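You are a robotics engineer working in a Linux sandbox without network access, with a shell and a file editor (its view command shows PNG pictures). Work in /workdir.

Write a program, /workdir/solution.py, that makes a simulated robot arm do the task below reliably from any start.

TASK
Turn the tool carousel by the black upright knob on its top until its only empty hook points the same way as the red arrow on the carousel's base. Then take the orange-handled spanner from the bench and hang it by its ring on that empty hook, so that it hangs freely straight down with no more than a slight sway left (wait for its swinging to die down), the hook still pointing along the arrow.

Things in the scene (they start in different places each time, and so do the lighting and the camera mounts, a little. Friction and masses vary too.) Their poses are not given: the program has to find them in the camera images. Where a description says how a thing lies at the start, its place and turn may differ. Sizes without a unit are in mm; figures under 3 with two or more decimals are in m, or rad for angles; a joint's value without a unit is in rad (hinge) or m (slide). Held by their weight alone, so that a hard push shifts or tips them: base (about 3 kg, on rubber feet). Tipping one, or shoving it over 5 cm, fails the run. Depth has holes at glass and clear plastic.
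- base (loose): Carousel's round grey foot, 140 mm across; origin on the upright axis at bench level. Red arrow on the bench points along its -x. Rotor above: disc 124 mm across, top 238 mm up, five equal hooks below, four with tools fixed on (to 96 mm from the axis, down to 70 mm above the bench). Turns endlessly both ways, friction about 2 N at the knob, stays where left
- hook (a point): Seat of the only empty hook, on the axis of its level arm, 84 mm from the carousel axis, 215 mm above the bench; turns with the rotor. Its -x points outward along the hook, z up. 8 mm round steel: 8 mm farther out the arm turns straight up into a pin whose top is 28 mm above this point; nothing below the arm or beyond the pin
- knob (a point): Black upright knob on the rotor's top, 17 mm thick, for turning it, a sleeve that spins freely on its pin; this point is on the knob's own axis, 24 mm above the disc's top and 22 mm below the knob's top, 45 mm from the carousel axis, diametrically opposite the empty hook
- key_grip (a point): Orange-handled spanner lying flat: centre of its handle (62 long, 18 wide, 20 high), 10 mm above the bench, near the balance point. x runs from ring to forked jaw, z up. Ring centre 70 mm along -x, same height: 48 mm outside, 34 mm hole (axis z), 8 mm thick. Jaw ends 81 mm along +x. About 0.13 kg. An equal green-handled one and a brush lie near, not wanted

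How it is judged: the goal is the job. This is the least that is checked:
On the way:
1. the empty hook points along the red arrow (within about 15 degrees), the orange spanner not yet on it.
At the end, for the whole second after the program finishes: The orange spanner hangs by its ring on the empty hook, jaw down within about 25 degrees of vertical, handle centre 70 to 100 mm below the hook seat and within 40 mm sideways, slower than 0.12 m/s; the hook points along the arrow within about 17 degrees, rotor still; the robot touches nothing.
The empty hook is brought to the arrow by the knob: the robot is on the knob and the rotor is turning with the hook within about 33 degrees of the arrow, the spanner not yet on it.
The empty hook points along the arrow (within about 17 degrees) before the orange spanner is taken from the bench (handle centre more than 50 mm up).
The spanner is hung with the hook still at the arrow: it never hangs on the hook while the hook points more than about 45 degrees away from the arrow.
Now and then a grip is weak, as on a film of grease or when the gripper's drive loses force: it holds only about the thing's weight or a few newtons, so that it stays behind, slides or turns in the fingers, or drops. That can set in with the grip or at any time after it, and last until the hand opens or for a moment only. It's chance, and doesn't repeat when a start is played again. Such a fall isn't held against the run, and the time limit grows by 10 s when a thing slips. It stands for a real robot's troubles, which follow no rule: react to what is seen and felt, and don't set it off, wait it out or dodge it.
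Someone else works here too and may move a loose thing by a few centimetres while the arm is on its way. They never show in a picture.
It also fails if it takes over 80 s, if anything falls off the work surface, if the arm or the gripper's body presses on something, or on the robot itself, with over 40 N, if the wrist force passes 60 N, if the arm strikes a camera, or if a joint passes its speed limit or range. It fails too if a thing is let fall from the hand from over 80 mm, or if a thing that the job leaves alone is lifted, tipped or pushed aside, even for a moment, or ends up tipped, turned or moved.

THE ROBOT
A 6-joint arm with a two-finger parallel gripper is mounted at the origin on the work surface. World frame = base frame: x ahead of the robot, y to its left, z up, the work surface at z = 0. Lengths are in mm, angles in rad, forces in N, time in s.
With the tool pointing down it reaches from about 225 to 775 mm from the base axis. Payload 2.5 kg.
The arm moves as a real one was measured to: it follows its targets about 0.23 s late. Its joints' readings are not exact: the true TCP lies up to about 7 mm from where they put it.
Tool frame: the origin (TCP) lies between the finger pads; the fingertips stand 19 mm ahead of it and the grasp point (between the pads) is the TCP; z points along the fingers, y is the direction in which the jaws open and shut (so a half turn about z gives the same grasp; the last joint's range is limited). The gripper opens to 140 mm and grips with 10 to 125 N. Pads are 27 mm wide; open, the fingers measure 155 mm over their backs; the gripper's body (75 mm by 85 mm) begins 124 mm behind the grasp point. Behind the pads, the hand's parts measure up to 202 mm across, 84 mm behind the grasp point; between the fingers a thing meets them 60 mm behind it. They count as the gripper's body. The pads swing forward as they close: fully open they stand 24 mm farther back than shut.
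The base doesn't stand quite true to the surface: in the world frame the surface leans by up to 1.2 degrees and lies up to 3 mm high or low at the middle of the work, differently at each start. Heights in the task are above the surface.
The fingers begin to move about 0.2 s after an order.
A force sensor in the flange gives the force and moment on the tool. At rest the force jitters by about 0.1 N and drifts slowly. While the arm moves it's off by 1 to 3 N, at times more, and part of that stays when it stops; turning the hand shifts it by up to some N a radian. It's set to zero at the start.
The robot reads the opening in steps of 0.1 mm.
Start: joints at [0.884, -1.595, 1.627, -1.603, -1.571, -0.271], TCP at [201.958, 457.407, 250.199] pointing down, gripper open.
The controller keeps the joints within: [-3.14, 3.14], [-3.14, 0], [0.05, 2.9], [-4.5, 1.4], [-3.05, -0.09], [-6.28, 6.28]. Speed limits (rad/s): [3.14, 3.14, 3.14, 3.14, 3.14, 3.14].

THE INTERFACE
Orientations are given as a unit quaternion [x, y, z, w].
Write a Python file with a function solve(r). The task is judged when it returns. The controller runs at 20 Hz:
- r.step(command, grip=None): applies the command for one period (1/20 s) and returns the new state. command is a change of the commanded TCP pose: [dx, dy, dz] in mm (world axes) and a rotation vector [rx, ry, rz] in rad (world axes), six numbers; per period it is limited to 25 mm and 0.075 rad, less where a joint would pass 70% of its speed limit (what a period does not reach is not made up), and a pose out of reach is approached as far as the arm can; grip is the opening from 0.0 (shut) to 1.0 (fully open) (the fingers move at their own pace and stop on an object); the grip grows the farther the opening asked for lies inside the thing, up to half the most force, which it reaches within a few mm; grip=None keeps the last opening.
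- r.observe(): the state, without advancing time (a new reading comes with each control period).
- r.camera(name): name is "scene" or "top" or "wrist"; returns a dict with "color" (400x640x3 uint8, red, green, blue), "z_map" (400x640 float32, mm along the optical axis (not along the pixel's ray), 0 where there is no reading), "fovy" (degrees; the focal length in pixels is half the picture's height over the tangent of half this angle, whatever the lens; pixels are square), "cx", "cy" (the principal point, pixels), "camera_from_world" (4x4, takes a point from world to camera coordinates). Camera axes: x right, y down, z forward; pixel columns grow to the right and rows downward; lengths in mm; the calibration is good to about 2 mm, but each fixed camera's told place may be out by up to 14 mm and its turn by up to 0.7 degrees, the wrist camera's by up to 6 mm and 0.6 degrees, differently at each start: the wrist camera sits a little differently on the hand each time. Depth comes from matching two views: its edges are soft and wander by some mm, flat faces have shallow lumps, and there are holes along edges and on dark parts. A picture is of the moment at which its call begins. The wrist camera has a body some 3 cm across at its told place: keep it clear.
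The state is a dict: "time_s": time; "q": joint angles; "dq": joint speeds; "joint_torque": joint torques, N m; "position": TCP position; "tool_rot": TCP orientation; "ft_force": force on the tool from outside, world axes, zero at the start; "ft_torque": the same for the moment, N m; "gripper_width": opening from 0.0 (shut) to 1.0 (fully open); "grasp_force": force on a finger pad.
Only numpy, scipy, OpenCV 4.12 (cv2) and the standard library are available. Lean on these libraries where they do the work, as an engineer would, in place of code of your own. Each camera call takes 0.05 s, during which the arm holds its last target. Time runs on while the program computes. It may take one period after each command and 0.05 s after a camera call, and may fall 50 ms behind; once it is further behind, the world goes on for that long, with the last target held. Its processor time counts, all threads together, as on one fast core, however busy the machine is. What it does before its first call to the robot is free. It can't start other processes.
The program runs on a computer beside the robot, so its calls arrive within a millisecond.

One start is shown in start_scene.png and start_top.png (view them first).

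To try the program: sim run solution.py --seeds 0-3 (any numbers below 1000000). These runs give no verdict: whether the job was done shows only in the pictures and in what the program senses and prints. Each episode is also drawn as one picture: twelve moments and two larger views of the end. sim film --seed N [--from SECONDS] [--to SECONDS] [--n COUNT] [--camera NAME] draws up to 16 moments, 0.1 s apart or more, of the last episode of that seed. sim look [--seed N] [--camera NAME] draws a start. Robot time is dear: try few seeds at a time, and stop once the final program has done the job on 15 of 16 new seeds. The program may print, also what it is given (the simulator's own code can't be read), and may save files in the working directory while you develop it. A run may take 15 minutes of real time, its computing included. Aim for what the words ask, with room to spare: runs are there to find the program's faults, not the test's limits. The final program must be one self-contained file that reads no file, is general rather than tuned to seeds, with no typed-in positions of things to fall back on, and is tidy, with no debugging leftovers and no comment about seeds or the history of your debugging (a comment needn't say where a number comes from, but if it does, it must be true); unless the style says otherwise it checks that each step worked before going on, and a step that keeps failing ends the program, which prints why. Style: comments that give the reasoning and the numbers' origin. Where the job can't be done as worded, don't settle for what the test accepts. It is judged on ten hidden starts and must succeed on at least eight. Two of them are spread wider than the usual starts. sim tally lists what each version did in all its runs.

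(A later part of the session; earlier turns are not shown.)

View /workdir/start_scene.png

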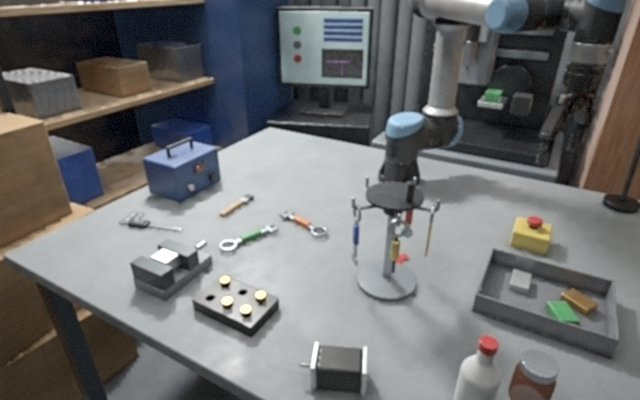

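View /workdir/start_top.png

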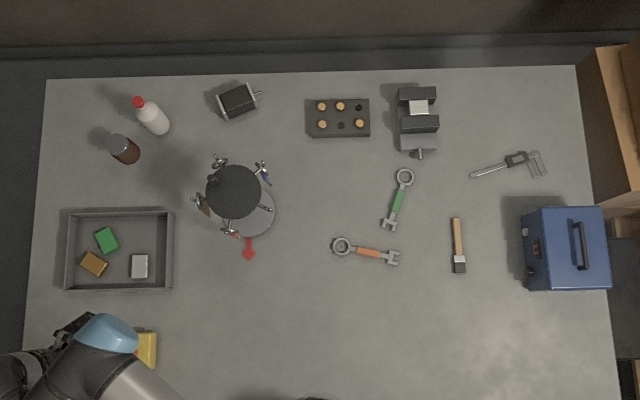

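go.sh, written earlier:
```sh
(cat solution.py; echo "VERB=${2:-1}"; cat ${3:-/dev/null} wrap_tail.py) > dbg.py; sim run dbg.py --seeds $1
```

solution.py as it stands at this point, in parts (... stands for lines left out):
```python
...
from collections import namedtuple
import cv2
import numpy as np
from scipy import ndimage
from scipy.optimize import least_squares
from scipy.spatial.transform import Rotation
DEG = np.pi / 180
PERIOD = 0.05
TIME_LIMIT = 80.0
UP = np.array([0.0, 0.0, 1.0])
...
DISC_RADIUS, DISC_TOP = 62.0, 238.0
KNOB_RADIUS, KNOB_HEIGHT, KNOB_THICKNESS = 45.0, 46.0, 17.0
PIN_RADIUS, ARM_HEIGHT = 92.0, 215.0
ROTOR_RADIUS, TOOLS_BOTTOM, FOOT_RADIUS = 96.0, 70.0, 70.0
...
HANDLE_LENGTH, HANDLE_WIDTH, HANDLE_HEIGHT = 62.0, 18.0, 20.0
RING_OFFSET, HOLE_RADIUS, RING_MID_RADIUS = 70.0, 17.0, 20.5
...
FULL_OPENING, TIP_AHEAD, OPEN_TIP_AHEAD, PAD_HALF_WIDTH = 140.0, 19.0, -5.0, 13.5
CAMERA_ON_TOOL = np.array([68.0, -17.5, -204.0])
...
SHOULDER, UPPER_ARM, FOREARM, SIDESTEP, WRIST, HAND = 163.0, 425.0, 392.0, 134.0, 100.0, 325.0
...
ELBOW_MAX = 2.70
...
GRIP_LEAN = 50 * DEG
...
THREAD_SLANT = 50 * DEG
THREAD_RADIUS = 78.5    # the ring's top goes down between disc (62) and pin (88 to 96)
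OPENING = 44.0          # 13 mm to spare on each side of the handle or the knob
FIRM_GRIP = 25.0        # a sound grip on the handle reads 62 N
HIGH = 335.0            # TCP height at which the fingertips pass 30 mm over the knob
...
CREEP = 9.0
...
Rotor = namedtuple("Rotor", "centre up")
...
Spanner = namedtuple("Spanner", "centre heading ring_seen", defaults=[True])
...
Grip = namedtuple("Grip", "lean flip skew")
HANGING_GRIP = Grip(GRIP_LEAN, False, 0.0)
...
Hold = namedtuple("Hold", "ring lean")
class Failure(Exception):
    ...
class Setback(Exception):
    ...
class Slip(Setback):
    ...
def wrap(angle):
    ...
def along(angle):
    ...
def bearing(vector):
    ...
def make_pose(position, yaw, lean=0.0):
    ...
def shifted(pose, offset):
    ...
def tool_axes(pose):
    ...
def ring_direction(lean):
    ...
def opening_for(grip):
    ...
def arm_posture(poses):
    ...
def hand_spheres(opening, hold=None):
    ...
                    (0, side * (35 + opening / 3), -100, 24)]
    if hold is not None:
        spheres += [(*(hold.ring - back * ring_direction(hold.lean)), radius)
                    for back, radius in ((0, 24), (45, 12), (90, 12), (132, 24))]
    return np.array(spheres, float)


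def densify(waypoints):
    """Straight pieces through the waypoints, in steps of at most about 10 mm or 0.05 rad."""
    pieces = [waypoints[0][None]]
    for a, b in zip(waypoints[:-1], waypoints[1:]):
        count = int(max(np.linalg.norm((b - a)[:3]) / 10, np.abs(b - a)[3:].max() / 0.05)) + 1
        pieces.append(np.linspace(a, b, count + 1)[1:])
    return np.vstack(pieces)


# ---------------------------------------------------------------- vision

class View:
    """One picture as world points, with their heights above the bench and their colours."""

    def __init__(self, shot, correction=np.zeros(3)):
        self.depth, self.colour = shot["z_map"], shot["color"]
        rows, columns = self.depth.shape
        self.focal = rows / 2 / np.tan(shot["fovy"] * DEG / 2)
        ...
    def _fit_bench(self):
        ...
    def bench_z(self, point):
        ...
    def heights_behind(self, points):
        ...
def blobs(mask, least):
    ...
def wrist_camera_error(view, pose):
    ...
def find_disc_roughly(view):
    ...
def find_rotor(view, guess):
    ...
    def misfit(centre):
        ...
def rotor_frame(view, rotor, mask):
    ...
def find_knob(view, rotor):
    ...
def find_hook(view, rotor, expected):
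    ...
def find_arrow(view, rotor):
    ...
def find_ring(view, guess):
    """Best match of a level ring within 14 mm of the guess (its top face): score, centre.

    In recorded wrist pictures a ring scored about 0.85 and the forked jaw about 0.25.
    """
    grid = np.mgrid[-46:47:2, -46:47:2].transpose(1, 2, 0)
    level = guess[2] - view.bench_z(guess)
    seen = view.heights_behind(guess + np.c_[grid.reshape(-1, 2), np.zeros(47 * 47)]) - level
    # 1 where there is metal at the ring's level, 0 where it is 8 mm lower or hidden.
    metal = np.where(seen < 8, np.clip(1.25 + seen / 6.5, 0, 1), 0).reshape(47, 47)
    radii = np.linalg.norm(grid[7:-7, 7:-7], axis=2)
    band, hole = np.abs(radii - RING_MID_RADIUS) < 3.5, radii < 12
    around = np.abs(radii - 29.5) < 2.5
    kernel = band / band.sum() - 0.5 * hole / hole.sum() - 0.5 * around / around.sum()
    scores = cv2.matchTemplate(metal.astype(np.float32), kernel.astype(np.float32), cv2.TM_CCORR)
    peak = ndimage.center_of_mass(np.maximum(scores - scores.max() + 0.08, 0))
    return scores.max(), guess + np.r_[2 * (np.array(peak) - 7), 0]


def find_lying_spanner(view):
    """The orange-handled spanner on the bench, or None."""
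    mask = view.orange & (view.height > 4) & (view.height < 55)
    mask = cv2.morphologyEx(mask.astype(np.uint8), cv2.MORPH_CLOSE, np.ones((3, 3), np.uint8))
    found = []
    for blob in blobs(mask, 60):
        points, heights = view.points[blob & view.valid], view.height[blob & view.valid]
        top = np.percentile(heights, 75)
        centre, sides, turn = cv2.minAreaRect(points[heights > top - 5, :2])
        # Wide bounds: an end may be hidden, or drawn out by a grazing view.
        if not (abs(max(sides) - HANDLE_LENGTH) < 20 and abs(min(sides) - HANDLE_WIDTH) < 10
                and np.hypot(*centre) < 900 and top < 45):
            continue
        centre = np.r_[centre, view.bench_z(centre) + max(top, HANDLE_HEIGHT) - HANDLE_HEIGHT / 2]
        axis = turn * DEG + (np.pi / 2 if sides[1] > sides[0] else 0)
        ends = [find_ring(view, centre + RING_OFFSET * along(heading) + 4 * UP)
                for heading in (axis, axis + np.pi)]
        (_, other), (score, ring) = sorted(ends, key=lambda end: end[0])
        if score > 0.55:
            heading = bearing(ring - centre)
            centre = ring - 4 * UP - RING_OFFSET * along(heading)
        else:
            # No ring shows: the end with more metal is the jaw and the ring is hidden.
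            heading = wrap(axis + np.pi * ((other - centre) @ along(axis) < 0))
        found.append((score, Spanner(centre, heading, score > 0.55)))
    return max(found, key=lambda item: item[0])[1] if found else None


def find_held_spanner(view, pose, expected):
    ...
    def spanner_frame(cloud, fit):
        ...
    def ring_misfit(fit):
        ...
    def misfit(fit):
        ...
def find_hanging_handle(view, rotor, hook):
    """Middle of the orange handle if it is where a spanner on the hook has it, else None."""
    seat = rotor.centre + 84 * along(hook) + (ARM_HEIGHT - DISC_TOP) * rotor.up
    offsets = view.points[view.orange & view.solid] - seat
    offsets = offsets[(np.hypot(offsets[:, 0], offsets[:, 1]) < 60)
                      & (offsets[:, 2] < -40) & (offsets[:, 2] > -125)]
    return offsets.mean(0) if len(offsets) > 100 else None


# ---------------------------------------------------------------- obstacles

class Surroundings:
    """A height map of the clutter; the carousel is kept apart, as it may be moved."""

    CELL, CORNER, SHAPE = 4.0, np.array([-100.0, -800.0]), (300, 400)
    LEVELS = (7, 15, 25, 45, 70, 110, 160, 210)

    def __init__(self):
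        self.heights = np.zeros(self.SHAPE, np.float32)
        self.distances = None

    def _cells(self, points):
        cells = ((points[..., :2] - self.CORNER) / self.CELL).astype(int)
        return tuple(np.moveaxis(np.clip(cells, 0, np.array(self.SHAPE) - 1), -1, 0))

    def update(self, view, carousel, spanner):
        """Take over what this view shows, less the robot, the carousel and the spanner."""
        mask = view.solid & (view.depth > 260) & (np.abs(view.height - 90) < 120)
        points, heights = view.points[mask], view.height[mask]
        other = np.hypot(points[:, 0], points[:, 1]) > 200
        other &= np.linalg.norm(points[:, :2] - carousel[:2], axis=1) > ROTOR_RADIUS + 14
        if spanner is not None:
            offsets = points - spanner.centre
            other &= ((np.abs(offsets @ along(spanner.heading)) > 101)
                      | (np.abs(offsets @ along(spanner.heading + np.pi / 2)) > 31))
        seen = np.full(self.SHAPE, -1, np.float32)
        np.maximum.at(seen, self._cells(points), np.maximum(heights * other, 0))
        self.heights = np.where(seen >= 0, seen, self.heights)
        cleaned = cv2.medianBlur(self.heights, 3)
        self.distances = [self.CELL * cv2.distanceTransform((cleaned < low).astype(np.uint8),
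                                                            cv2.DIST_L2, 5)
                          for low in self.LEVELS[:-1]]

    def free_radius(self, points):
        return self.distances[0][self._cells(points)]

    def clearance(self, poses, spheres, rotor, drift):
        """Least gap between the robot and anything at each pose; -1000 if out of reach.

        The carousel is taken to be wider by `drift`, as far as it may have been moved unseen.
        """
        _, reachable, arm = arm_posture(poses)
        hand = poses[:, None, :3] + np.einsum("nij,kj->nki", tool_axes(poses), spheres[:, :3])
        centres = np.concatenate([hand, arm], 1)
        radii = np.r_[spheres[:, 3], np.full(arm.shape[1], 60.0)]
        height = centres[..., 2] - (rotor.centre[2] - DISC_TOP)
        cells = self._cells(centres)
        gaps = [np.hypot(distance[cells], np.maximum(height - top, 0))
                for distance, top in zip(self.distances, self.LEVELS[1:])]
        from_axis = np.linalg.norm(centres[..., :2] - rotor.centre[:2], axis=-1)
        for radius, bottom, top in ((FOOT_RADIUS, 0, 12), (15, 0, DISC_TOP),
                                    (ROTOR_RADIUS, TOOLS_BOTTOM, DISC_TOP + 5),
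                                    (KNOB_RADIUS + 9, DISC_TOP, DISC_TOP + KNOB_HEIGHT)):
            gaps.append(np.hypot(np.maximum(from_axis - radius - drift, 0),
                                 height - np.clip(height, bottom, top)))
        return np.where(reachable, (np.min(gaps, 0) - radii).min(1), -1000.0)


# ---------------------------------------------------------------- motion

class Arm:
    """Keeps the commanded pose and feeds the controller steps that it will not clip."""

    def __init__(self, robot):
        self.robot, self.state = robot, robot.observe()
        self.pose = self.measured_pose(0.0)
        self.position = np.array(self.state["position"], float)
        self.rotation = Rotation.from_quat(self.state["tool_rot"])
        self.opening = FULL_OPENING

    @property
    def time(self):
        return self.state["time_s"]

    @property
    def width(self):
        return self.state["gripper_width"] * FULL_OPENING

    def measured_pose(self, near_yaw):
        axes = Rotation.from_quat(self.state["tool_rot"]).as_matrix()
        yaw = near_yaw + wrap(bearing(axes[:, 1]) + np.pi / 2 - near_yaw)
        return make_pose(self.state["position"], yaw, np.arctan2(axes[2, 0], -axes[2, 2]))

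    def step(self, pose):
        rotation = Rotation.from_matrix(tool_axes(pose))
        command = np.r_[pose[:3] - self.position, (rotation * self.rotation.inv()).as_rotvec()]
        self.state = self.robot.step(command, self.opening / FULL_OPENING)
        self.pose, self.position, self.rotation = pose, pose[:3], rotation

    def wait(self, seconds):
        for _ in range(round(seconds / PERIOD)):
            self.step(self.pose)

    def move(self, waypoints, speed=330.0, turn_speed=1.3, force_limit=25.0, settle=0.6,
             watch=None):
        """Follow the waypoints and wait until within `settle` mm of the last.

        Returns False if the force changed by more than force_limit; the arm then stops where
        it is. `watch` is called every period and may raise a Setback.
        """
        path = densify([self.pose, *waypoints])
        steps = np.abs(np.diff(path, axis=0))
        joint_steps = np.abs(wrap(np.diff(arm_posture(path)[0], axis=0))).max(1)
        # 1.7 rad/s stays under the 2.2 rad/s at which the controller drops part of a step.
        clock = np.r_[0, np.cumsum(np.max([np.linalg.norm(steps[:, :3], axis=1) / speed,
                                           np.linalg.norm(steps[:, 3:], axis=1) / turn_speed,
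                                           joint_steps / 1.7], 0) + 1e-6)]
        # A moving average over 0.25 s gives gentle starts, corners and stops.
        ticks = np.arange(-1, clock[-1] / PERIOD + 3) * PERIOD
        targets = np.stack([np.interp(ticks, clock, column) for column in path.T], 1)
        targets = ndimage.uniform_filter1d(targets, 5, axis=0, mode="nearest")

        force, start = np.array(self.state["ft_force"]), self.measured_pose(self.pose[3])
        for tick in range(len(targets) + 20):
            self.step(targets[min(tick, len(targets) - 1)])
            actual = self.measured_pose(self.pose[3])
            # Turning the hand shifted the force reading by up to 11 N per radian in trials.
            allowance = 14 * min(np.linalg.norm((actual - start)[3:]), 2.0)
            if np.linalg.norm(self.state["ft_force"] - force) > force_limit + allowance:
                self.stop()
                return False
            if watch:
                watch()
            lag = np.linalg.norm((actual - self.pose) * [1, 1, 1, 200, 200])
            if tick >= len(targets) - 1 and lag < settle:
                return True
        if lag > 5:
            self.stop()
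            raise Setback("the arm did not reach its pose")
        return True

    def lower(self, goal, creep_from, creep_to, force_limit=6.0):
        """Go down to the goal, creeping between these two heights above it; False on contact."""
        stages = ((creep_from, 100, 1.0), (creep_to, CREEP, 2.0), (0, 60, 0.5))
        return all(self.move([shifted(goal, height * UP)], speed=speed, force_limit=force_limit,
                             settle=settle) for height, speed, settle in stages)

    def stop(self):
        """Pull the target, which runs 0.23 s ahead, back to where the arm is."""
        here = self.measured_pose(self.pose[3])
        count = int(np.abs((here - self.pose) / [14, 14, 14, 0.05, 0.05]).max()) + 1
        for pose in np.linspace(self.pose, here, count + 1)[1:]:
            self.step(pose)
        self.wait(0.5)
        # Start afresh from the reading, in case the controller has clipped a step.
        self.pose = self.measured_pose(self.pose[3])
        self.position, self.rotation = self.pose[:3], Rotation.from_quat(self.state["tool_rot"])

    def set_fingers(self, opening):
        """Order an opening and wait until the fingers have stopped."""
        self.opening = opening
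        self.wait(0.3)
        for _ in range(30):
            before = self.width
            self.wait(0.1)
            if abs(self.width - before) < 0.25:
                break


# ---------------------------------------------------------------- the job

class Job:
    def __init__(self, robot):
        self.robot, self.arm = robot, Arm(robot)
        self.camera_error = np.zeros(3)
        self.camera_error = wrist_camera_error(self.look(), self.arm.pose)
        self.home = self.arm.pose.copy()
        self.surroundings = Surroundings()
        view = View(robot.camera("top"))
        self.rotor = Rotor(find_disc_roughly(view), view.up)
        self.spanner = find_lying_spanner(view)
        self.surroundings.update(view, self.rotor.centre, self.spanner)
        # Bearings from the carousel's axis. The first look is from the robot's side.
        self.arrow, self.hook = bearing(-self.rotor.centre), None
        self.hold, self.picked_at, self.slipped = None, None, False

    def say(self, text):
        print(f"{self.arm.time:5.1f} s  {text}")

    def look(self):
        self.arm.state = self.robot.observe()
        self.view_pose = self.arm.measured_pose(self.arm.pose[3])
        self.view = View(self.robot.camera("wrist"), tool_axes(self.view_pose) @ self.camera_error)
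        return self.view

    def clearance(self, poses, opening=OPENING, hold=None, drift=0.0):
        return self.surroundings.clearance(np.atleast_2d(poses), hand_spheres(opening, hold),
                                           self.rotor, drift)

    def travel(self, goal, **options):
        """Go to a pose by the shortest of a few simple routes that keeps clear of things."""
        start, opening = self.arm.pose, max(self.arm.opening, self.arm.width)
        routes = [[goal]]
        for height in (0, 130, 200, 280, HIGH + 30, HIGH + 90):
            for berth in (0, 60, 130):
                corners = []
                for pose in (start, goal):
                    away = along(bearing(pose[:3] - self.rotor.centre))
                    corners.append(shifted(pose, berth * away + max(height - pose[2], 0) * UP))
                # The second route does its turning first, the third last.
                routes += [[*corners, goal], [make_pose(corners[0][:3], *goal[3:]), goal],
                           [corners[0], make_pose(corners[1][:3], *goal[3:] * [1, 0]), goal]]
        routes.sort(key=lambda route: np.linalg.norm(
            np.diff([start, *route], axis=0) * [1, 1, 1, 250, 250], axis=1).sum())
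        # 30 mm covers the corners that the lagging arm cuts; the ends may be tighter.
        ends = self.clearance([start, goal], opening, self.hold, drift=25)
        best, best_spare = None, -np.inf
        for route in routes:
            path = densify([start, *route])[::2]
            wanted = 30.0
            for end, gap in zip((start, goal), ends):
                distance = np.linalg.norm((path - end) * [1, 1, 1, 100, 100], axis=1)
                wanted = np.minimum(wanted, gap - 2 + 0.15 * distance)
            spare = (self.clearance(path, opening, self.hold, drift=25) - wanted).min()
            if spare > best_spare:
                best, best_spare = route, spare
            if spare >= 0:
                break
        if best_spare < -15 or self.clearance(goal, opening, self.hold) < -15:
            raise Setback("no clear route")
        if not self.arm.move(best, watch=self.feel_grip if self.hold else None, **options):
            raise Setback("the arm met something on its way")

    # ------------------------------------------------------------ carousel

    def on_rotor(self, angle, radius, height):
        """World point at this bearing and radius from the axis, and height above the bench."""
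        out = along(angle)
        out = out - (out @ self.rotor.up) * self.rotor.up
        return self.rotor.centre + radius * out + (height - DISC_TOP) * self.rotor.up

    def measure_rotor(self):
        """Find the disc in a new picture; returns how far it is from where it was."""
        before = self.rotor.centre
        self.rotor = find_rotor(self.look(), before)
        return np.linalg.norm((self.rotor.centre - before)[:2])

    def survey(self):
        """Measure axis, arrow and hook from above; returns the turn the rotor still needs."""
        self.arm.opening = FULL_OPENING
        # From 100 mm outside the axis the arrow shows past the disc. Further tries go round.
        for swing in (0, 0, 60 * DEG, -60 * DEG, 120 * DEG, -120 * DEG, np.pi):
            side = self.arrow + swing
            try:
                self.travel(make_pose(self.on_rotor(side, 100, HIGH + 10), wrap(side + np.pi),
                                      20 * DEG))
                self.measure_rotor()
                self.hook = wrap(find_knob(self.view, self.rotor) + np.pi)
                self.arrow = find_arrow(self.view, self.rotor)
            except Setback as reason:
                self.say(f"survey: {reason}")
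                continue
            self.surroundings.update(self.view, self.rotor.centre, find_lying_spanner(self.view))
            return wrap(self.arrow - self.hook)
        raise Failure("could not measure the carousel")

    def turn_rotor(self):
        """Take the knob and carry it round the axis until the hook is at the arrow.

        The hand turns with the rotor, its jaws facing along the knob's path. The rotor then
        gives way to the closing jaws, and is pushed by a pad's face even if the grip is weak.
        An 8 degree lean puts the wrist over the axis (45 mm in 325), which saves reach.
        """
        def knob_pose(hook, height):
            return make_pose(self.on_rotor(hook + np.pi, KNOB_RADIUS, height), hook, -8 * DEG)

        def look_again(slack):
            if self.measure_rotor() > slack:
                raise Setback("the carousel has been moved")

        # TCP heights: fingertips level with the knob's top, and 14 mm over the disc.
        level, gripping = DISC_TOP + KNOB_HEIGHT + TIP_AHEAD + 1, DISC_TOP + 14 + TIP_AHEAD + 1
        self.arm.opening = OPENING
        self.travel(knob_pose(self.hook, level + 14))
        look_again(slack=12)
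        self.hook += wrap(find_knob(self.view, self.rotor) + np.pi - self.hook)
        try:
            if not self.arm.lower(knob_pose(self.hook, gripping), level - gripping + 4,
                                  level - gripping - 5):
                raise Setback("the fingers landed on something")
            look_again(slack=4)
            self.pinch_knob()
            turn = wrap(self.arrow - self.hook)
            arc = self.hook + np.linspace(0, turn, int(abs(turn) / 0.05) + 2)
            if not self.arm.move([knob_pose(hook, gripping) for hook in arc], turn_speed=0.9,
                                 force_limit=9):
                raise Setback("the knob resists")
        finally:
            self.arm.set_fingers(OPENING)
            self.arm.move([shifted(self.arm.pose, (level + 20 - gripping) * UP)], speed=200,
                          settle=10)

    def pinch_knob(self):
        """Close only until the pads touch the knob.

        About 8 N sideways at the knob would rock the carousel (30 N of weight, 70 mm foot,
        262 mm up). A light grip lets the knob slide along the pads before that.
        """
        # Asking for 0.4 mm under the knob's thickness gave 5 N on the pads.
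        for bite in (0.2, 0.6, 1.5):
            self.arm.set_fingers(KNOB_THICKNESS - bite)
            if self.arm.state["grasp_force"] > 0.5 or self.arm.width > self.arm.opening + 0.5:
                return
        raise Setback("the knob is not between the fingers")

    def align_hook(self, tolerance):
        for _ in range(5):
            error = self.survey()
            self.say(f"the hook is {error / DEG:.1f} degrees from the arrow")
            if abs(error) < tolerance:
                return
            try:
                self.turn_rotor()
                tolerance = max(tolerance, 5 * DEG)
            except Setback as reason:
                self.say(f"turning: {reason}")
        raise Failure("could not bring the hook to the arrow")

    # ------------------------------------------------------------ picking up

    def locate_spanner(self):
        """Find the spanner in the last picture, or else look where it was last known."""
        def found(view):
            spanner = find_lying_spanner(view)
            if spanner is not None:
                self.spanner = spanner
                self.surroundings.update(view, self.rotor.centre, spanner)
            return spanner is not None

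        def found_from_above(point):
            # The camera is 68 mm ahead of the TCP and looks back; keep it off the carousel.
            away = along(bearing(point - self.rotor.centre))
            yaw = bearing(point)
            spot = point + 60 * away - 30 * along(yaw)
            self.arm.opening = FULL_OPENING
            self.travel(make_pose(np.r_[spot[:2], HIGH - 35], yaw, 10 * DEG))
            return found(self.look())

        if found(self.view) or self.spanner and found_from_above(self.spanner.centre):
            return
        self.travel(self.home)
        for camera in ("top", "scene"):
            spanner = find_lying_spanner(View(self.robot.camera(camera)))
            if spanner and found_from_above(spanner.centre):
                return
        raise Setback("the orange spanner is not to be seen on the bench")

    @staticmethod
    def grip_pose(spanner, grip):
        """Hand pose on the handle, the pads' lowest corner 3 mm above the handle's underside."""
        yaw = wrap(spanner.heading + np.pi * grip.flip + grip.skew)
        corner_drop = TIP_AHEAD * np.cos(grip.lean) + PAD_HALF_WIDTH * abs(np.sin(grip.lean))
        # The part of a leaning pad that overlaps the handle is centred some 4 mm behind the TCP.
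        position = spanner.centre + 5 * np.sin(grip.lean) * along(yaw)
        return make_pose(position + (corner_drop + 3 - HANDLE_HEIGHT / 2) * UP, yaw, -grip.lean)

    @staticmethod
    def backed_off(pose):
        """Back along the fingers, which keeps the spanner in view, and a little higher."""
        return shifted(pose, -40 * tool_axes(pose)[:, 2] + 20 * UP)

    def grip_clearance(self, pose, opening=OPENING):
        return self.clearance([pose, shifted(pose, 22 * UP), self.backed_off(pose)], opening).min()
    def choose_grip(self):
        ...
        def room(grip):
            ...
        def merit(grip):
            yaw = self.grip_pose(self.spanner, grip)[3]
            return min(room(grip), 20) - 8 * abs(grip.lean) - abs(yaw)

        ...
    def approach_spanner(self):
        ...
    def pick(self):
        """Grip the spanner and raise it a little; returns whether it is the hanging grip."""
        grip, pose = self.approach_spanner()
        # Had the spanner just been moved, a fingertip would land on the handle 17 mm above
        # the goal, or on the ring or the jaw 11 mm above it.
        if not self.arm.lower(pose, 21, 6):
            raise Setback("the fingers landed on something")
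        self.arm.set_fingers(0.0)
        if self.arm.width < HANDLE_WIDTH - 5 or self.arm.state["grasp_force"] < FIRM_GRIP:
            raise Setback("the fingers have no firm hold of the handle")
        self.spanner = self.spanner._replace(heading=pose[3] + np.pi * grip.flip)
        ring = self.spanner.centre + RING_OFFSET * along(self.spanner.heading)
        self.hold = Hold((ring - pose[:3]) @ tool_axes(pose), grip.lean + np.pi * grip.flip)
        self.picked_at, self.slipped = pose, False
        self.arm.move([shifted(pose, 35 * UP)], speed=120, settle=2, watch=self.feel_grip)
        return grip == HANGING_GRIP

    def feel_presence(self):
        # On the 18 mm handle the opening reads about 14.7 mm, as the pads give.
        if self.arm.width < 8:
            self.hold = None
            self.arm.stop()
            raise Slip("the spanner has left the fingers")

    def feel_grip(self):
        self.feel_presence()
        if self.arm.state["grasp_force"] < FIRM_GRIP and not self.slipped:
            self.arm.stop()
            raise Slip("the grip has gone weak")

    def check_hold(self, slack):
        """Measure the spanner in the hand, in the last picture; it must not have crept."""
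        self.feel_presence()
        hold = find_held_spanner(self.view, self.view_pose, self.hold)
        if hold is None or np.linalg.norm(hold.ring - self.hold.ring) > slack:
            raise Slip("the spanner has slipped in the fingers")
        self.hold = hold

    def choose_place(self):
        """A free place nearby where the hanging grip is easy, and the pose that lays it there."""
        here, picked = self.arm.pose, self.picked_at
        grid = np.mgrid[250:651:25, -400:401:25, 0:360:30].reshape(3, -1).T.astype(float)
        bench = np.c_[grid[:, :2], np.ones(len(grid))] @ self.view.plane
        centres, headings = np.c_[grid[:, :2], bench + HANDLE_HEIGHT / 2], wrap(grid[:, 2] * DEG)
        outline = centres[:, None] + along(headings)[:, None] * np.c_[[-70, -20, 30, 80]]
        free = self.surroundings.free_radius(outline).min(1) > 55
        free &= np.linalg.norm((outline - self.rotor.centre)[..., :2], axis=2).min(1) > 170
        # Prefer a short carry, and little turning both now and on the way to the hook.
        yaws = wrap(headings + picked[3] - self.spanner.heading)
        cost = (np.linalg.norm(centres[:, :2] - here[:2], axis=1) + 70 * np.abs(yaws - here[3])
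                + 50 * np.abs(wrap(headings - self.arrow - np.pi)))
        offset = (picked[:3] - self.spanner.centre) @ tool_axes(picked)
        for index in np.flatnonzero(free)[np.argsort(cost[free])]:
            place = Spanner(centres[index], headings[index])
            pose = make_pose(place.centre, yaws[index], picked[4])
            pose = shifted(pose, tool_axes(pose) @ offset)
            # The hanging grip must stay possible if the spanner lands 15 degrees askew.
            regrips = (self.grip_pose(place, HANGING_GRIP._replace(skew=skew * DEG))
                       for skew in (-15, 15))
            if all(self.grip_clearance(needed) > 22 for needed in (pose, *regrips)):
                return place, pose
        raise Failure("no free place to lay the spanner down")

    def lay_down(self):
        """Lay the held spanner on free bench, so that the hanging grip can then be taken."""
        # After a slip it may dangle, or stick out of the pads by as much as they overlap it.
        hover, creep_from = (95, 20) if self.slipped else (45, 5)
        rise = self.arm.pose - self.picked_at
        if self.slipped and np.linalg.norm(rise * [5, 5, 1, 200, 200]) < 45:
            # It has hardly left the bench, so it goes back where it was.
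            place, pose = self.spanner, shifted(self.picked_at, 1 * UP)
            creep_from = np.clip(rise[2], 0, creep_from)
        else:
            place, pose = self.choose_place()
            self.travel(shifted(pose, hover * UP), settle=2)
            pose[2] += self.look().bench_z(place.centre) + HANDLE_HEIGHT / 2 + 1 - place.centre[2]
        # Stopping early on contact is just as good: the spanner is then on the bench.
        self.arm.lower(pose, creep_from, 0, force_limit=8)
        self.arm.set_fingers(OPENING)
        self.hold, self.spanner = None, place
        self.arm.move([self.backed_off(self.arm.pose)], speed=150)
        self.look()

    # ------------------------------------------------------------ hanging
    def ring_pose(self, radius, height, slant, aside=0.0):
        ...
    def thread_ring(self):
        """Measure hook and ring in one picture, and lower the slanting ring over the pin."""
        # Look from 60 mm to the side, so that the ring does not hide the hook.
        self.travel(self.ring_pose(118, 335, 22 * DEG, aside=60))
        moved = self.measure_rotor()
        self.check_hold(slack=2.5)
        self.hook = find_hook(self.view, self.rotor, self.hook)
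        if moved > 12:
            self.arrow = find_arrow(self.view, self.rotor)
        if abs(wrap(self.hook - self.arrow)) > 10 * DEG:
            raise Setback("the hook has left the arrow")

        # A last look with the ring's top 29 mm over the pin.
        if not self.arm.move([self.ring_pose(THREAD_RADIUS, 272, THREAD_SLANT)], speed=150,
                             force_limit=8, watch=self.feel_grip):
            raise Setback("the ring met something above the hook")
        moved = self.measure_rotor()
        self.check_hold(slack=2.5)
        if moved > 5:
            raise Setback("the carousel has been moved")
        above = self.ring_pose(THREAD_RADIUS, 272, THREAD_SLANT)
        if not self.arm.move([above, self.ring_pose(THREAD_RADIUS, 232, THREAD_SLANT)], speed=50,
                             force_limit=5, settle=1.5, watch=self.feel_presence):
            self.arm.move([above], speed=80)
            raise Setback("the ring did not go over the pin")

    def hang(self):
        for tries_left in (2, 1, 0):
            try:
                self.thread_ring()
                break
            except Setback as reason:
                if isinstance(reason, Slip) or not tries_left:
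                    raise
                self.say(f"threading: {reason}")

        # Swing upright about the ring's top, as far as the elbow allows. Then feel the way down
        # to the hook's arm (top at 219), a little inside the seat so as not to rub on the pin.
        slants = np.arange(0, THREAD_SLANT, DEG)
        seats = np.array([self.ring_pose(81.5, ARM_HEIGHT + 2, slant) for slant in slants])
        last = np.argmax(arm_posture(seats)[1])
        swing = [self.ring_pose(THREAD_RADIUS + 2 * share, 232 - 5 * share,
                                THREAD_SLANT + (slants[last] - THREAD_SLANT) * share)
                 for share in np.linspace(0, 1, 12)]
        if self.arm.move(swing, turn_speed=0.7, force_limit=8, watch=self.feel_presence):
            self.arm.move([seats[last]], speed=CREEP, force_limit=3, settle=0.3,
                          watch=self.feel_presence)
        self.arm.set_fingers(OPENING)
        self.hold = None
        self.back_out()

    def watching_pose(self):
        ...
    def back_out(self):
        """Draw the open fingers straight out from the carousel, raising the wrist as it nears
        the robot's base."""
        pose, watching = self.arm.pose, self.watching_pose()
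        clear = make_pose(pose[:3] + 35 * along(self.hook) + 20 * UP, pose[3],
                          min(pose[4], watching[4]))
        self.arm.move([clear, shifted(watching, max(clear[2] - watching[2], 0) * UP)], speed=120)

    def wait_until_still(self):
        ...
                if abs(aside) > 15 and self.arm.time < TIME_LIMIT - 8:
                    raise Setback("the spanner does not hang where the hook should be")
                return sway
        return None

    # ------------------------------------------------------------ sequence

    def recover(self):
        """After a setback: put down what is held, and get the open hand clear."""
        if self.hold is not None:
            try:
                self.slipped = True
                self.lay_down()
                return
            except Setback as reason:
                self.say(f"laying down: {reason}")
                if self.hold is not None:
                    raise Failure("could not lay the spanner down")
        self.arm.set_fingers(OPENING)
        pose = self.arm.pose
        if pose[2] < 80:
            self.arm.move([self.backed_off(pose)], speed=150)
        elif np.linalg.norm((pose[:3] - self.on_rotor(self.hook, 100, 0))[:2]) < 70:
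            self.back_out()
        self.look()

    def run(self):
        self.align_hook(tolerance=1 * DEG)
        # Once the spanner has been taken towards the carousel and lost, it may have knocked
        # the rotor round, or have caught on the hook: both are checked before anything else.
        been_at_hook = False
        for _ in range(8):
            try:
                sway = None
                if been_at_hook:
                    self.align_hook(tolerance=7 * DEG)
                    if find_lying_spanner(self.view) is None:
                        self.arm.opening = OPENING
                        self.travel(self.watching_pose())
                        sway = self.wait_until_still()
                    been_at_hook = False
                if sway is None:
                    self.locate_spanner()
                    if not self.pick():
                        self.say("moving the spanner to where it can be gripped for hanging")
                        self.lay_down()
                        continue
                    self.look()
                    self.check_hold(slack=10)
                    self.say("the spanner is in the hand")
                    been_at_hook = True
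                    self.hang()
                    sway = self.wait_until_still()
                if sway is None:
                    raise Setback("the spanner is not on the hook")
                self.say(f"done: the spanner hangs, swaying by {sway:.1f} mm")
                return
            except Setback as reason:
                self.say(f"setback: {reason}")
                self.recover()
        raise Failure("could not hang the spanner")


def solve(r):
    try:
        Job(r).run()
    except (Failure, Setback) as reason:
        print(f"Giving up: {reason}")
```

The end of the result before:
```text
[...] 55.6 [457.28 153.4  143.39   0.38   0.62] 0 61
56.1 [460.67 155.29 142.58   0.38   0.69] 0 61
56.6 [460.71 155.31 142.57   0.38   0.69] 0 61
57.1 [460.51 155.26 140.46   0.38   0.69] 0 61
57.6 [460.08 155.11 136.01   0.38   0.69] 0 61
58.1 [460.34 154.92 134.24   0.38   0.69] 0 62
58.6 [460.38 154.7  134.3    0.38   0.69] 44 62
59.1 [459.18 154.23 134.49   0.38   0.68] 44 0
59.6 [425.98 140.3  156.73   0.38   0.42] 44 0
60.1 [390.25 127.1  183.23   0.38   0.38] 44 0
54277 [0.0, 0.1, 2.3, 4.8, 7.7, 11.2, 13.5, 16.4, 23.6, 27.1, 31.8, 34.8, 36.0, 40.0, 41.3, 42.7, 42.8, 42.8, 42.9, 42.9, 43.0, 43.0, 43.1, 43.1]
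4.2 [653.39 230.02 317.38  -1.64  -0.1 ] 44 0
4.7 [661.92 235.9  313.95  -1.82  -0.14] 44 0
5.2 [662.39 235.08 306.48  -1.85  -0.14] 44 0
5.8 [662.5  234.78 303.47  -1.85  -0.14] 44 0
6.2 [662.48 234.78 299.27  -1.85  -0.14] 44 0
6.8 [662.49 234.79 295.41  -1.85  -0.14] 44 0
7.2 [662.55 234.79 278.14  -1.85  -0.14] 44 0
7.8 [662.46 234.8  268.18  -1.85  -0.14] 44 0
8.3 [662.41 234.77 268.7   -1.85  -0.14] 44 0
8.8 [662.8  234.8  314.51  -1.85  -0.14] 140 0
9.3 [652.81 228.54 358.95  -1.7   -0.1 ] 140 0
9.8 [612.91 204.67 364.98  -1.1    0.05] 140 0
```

```bash
cd /workdir; python3 - <<'E'
s=open('solution.py').read()
def rep(a,b):
    global s
    assert s.count(a)==1,(s.count(a),a); s=s.replace(a,b)
def between(a,b,new):
    global s
    i=s.index(a);j=s.index(b,i);s=s[:i]+new+s[j:]
between("def densify","# ---------------------------------------------------------------- vision",'''def densify(waypoints):
    """Straight pieces through the waypoints, in steps of at most about 10 mm or 0.05 rad.

    Returns the poses and the number of steps in each piece.
    """
    pieces = [waypoints[0][None]]
    for a, b in zip(waypoints[:-1], waypoints[1:]):
        count = int(max(np.linalg.norm((b - a)[:3]) / 10, np.abs(b - a)[3:].max() / 0.05)) + 1
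        pieces.append(np.linspace(a, b, count + 1)[1:])
    return np.vstack(pieces), [len(piece) for piece in pieces[1:]]


''')
rep("densify([start, *route])[::2]","densify([start, *route])[0][::2]")
between("    def move(self, waypoints","        # A moving average",'''    def move(self, waypoints, speed=400.0, turn_speed=1.45, force_limit=25.0, settle=3.0,
             watch=None):
        """Follow the waypoints and wait until within `settle` mm of the last.

        `speed` is one value or one per waypoint. Returns False if the force changed by more
        than force_limit; the arm then stops where it is. `watch` is called every period and
        may raise a Setback.
        """
        path, counts = densify([self.pose, *waypoints])
        speed = np.repeat(np.broadcast_to(speed, len(counts)), counts)
        steps = np.abs(np.diff(path, axis=0))
        joint_steps = np.abs(wrap(np.diff(arm_posture(path)[0], axis=0))).max(1)
        # The controller drops part of a step beyond 500 mm/s, 1.5 rad/s, or 2.2 rad/s at a joint.
        clock = np.r_[0, np.cumsum(np.max([np.linalg.norm(steps[:, :3], axis=1) / speed,
                                           np.linalg.norm(steps[:, 3:], axis=1) / turn_speed,
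                                           joint_steps / 1.9], 0) + 1e-6)]
''')
between("        stages = ((creep_from","    def stop(self)",'''        return self.move([shifted(goal, creep_from * UP), shifted(goal, creep_to * UP), goal],
                         speed=[100, CREEP, 60], force_limit=force_limit, settle=1.0)

''')
rep("        self.wait(0.5)\n        # Start","        self.wait(0.6)\n        # Start")
rep('''            before = self.width
            self.wait(0.1)
''','''            before = self.width
            self.wait(PERIOD)
''')
# ring / hidden end
rep('''(its top face): score, centre.

    In recorded wrist pictures a ring scored about 0.85 and the forked jaw about 0.25.
''','''(its top face): score, centre.

    In recorded wrist pictures a ring scored about 0.85 and the forked jaw about 0.25. A place
    that is largely hidden scores 0.4, in between: it is taken for the ring only if the other
    end is no ring.
''')
rep('''    # 1 where there is metal''','''    if np.mean(seen.reshape(47, 47)[13:-13, 13:-13] < 8) < 0.6:
        return 0.4, guess
    # 1 where there is metal''')
between("        (_, other), (score, ring)","        found.append((score",'''        score, ring = max(ends, key=lambda end: end[0])
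        heading = bearing(ring - centre)
        if score > 0.55:
            centre = ring - 4 * UP - RING_OFFSET * along(heading)
        else:
            heading = wrap(axis + np.pi * (np.cos(heading - axis) < 0))
''')
rep("20 * DEG))\n                self.measure_rotor()","20 * DEG))\n                self.measure_rotor()")
rep('''            self.surroundings.update(self.view, self.rotor.centre, find_lying_spanner(self.view))
            return wrap(self.arrow - self.hook)
''','''            self.surroundings.update(self.view, self.rotor.centre, find_lying_spanner(self.view))
            return
''')
rep('''from above; returns the turn the rotor still needs."""''','''from above."""''')
rep("self.travel(knob_pose(self.hook, level + 14))","self.travel(knob_pose(self.hook, level + 14), settle=1.5)")
rep("level - gripping - 5):","level - gripping - 6):")
rep("turn_speed=0.9,\n                                 force_limit=9)","turn_speed=1.1,\n                                 force_limit=9, settle=1.5)")
rep("speed=200,\n                          settle=10)","speed=200)")
between("    def align_hook","    # ------------------------------------------------------------ picking up",'''    def align_hook(self, tolerance):
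        """Turn the rotor until the hook is seen to be within the tolerance of the arrow."""
        self.survey()
        for _ in range(6):
            error = abs(wrap(self.arrow - self.hook))
            if error < tolerance and np.linalg.norm(self.rotor.centre - self.surveyed_at) > 10:
                # The arrow goes with the base, which has been moved since it was measured.
                self.survey()
                error = abs(wrap(self.arrow - self.hook))
            self.say(f"the hook is {error / DEG:.1f} degrees from the arrow")
            if error < tolerance:
                return
            try:
                self.turn_rotor()
                tolerance = max(tolerance, 5 * DEG)
            except Setback as reason:
                self.say(f"turning: {reason}")
            try:
                self.measure_rotor()
                self.hook = wrap(find_knob(self.view, self.rotor) + np.pi)
            except Setback:
                self.survey()
        raise Failure("could not bring the hook to the arrow")

''')
rep("find_lying_spanner(self.view))\n            return\n","find_lying_spanner(self.view))\n            self.surveyed_at = self.rotor.centre\n            return\n")
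rep("self.arrow, self.hook = bearing(-self.rotor.centre), None","self.arrow, self.hook, self.surveyed_at = bearing(-self.rotor.centre), None, None")
between("        def found(view):","    @staticmethod\n    def grip_pose",'''        def found(view):
            spanner = find_lying_spanner(view)
            if spanner is not None:
                self.spanner = spanner
                self.surroundings.update(view, self.rotor.centre, spanner)
            return spanner is not None

        def found_from_above(guess):
            # With a 12 degree lean the camera looks straight down, from 24 mm ahead of the TCP.
            # It stands off from the carousel, and is already turned as the grip will need.
            away = along(bearing(guess.centre - self.rotor.centre))
            spot = guess.centre + 45 * away - 24 * along(guess.heading)
            self.arm.opening = FULL_OPENING
            for yaw in (guess.heading, bearing(spot)):
                pose = make_pose(np.r_[spot[:2], HIGH - 45], yaw, 12 * DEG)
                if self.clearance(pose, FULL_OPENING) > 10:
                    self.travel(pose)
                    return found(self.look())
            return False

        if found(self.view) or (self.spanner and found_from_above(self.spanner)):
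            return
        # Lost: ask the fixed cameras, if need be with the arm out of their way.
        for parked in (False, True):
            if parked:
                self.travel(self.home)
            for camera in ("top", "scene"):
                guess = find_lying_spanner(View(self.robot.camera(camera)))
                if guess and found_from_above(guess):
                    return
        raise Setback("the orange spanner is not to be seen on the bench")

''')
rep('''            yaw = self.grip_pose(self.spanner, grip)[3]
            return min(room(grip), 20) - 8 * abs(grip.lean) - abs(yaw)
''','''            # A flipped hand has to make a half turn before it can take the hanging grip.
            return min(room(grip), 15) - 4 * abs(grip.lean) - 6 * grip.flip
''')
between("        self.arm.set_fingers(0.0)\n","    def check_hold",'''        self.spanner = self.spanner._replace(heading=pose[3] + np.pi * grip.flip)
        ring = self.spanner.centre + RING_OFFSET * along(self.spanner.heading)
        self.picked_at, self.slipped = pose, False
        for _ in range(3):
            self.arm.set_fingers(0.0)
            self.hold = Hold((ring - pose[:3]) @ tool_axes(pose), grip.lean + np.pi * grip.flip)
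            try:
                self.feel_grip()
                self.arm.move([shifted(pose, 35 * UP)], speed=120, settle=6, watch=self.feel_grip)
                return grip == HANGING_GRIP
            except Slip as reason:
                if self.hold is None:
                    raise
                # It is still between the fingers, just over its place: set it back, grip anew.
                self.say(f"lifting: {reason}")
                self.arm.lower(pose, min(self.arm.state["position"][2] - pose[2], 10), 0)
                self.arm.set_fingers(OPENING)
                self.hold = None
                self.arm.move([pose], speed=CREEP, force_limit=6, settle=1.0)
        raise Setback("the grip stays weak")

    def feel_presence(self):
        # On the 18 mm handle the opening reads about 14.7 mm, as the pads give.
        if self.arm.width < 8:
            self.hold = None
            self.arm.wait(0.3)
            raise Slip("the spanner is not between the fingers")

    def feel_grip(self):
        self.feel_presence()
        if self.arm.state["grasp_force"] < FIRM_GRIP and not self.slipped:
            raise Slip("the grip has gone weak")

''')
between("    def check_hold","    def choose_place",'''    def check_hold(self, slack):
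        """Measure the spanner in the hand, in the last picture. If its ring has moved by no
        more than the slack, the work goes on with the new measurement."""
        self.feel_presence()
        hold = find_held_spanner(self.view, self.view_pose, self.hold)
        if (hold is None or np.linalg.norm(hold.ring - self.hold.ring) > slack
                or abs(hold.lean - GRIP_LEAN) > 14 * DEG):
            raise Slip("the spanner has slipped in the fingers")
        self.hold = hold

''')
between("        # After a slip it may dangle","        # Stopping early on contact",'''        place, pose = self.choose_place()
        # After a slip it may dangle, or stick out of the pads by as much as they overlap it.
        hover, creep_from = (85, 17) if self.slipped else (40, 4)
        self.travel(shifted(pose, hover * UP))
        pose[2] += self.look().bench_z(place.centre) + HANDLE_HEIGHT / 2 + 1 - place.centre[2]
''')
rep("        self.arm.move([self.backed_off(self.arm.pose)], speed=150)\n        self.look()\n\n    # ---","        self.arm.move([self.backed_off(self.arm.pose)], speed=200)\n        self.look()\n\n    # ---")
s=s.replace("self.check_hold(slack=2.5)","self.check_hold(slack=15)")
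rep('''        # A last look with the ring's top 29 mm over the pin.
''','''        # A last look with the ring's top 29 mm over the pin. From here the hook is nearer than
        # the bench, so even a weak grip goes on for as long as the spanner stays in it.
''')
rep('''speed=150,
                             force_limit=8, watch=self.feel_grip):''','''speed=180,
                             force_limit=8, settle=1.5, watch=self.feel_presence):''')
rep("speed=50,\n                             force_limit=5, settle=1.5, watch","speed=60,\n                             force_limit=5, watch")
rep("turn_speed=0.7, force_limit=8, watch=self.feel_presence):","turn_speed=0.8, force_limit=8, settle=1.0,\n                         watch=self.feel_presence):")
rep("force_limit=3, settle=0.3,","force_limit=3, settle=0.5,")
rep("* UP)], speed=120)\n\n    def wait_until","* UP)], speed=150,\n                      settle=1.0)\n\n    def wait_until")
between("    def recover(self):","def solve(r)",'''    def recover(self):
        """After a setback: put down what is held, and get the open hand clear.

        Returns whether the spanner was put down in a known place.
        """
        if self.hold is not None:
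            try:
                self.slipped = True
                self.lay_down()
                return True
            except Setback as reason:
                self.say(f"laying down: {reason}")
                if self.hold is not None:
                    raise Failure("could not lay the spanner down") from reason
        self.arm.set_fingers(OPENING)
        pose = self.arm.pose
        if pose[2] < 80:
            self.arm.move([self.backed_off(pose)], speed=200)
        elif np.linalg.norm((pose[:3] - self.on_rotor(self.hook, 100, 0))[:2]) < 70:
            self.back_out()
        self.look()
        return False

    def check_carousel(self):
        """After trouble at the carousel the rotor may have been knocked round, and the spanner
        may have caught on the hook. Returns its sway if it hangs there, else None."""
        self.align_hook(tolerance=7 * DEG)
        if find_lying_spanner(self.view) is not None:
            return None
        self.arm.opening = OPENING
        self.travel(self.watching_pose(), settle=1.0)
        return self.wait_until_still()

    def run(self):
        self.align_hook(tolerance=1 * DEG)
        doubt_carousel = False
        for _ in range(8):
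            try:
                sway = self.check_carousel() if doubt_carousel else None
                doubt_carousel = False
                if sway is None:
                    self.locate_spanner()
                    if not self.pick():
                        self.say("moving the spanner to where it can be gripped for hanging")
                        self.lay_down()
                        continue
                    self.look()
                    self.check_hold(slack=12)
                    self.say("the spanner is in the hand")
                    doubt_carousel = True
                    self.hang()
                    sway = self.wait_until_still()
                if sway is None:
                    raise Setback("the spanner is not on the hook")
                self.say(f"done: the spanner hangs, swaying by {sway:.1f} mm")
                return
            except Setback as reason:
                self.say(f"setback: {reason}")
                if self.recover() and isinstance(reason, Slip):
                    doubt_carousel = False
        raise Failure("could not hang the spanner")


''')
open('solution.py','w').write(s)
E
rm -f d/shots/*
t(){ (cat solution.py; echo "VERB=0;TRIG='$2';OPEN=$3;DUR=$4"; cat inj.py wrap_tail.py) > inj_$1.py; sim run inj_$1.py --seeds $1; }
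t 11 "pose[2]>225 and np.linalg.norm((pose[:3]-j.rotor.centre)[:2])<175" 26 0.25 ; bash go.sh 15-17 0
```

```text
seed 11: ran (63.79 s, 0.39 s of it while the program computed)
  peaks (forces smoothed over 0.04 s; joint_speed as a share of its limit): {'wrist_N': 22.34, 'joint_speed': 0.6}
  printed:
      1.8 s  the hook is 90.0 degrees from the arrow
      9.9 s  the hook is 0.6 degrees from the arrow
     19.3 s  moving the spanner to where it can be gripped for hanging
     29.9 s  the spanner is in the hand
    INJECT 31.3083 [345.4  73.7 259.   -0.1   0.3]
     31.6 s  setback: the grip has gone weak
     32.2 s  laying down: the spanner is not between the fingers
     33.9 s  the hook is 2.9 degrees from the arrow
     41.5 s  moving the spanner to where it can be gripped for hanging
     52.1 s  the spanner is in the hand
     62.4 s  done: the spanner hangs, swaying by 1.1 mm
    log 52471
seed 11 drawn, picture: /workdir/pics/film_28_11.png
1 run
seed 15: ran (32.44 s, 0.24 s of it while the program computed)
  peaks (forces smoothed over 0.04 s; joint_speed as a share of its limit): {'wrist_N': 7.11, 'joint_speed': 0.6}
  printed:
      1.9 s  the hook is 162.1 degrees from the arrow
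     10.0 s  the hook is 0.2 degrees from the arrow
     17.2 s  lifting: the grip has gone weak
     19.7 s  the spanner is in the hand
     31.1 s  done: the spanner hangs, swaying by 0.8 mm
    log 52441
seed 16: ran (43.18 s, 0.33 s of it while the program computed)
  peaks (forces smoothed over 0.04 s; joint_speed as a share of its limit): {'wrist_N': 4.7, 'joint_speed': 0.47}; upsets: ['base was moved 20 mm at 5.5 s']
  printed:
      2.3 s  the hook is 150.2 degrees from the arrow
      6.9 s  turning: the carousel has been moved
      6.9 s  the hook is 150.5 degrees from the arrow
     17.3 s  the hook is 0.6 degrees from the arrow
     23.0 s  moving the spanner to where it can be gripped for hanging
     31.4 s  the spanner is in the hand
     41.8 s  done: the spanner hangs, swaying by 0.2 mm
    log 54308
seed 17: ran (28.62 s, 0.33 s of it while the program computed)
  peaks (forces smoothed over 0.04 s; joint_speed as a share of its limit): {'wrist_N': 4.22, 'joint_speed': 0.6}
  printed:
      2.4 s  the hook is 108.0 degrees from the arrow
     10.1 s  the hook is 0.7 degrees from the arrow
     17.6 s  the spanner is in the hand
     27.3 s  done: the spanner hangs, swaying by 0.5 mm
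    log 51392
seed 15 drawn, picture: /workdir/pics/film_31_15.png
seed 16 drawn, picture: /workdir/pics/film_31_16.png
seed 17 drawn, picture: /workdir/pics/film_31_17.png
3 run
```

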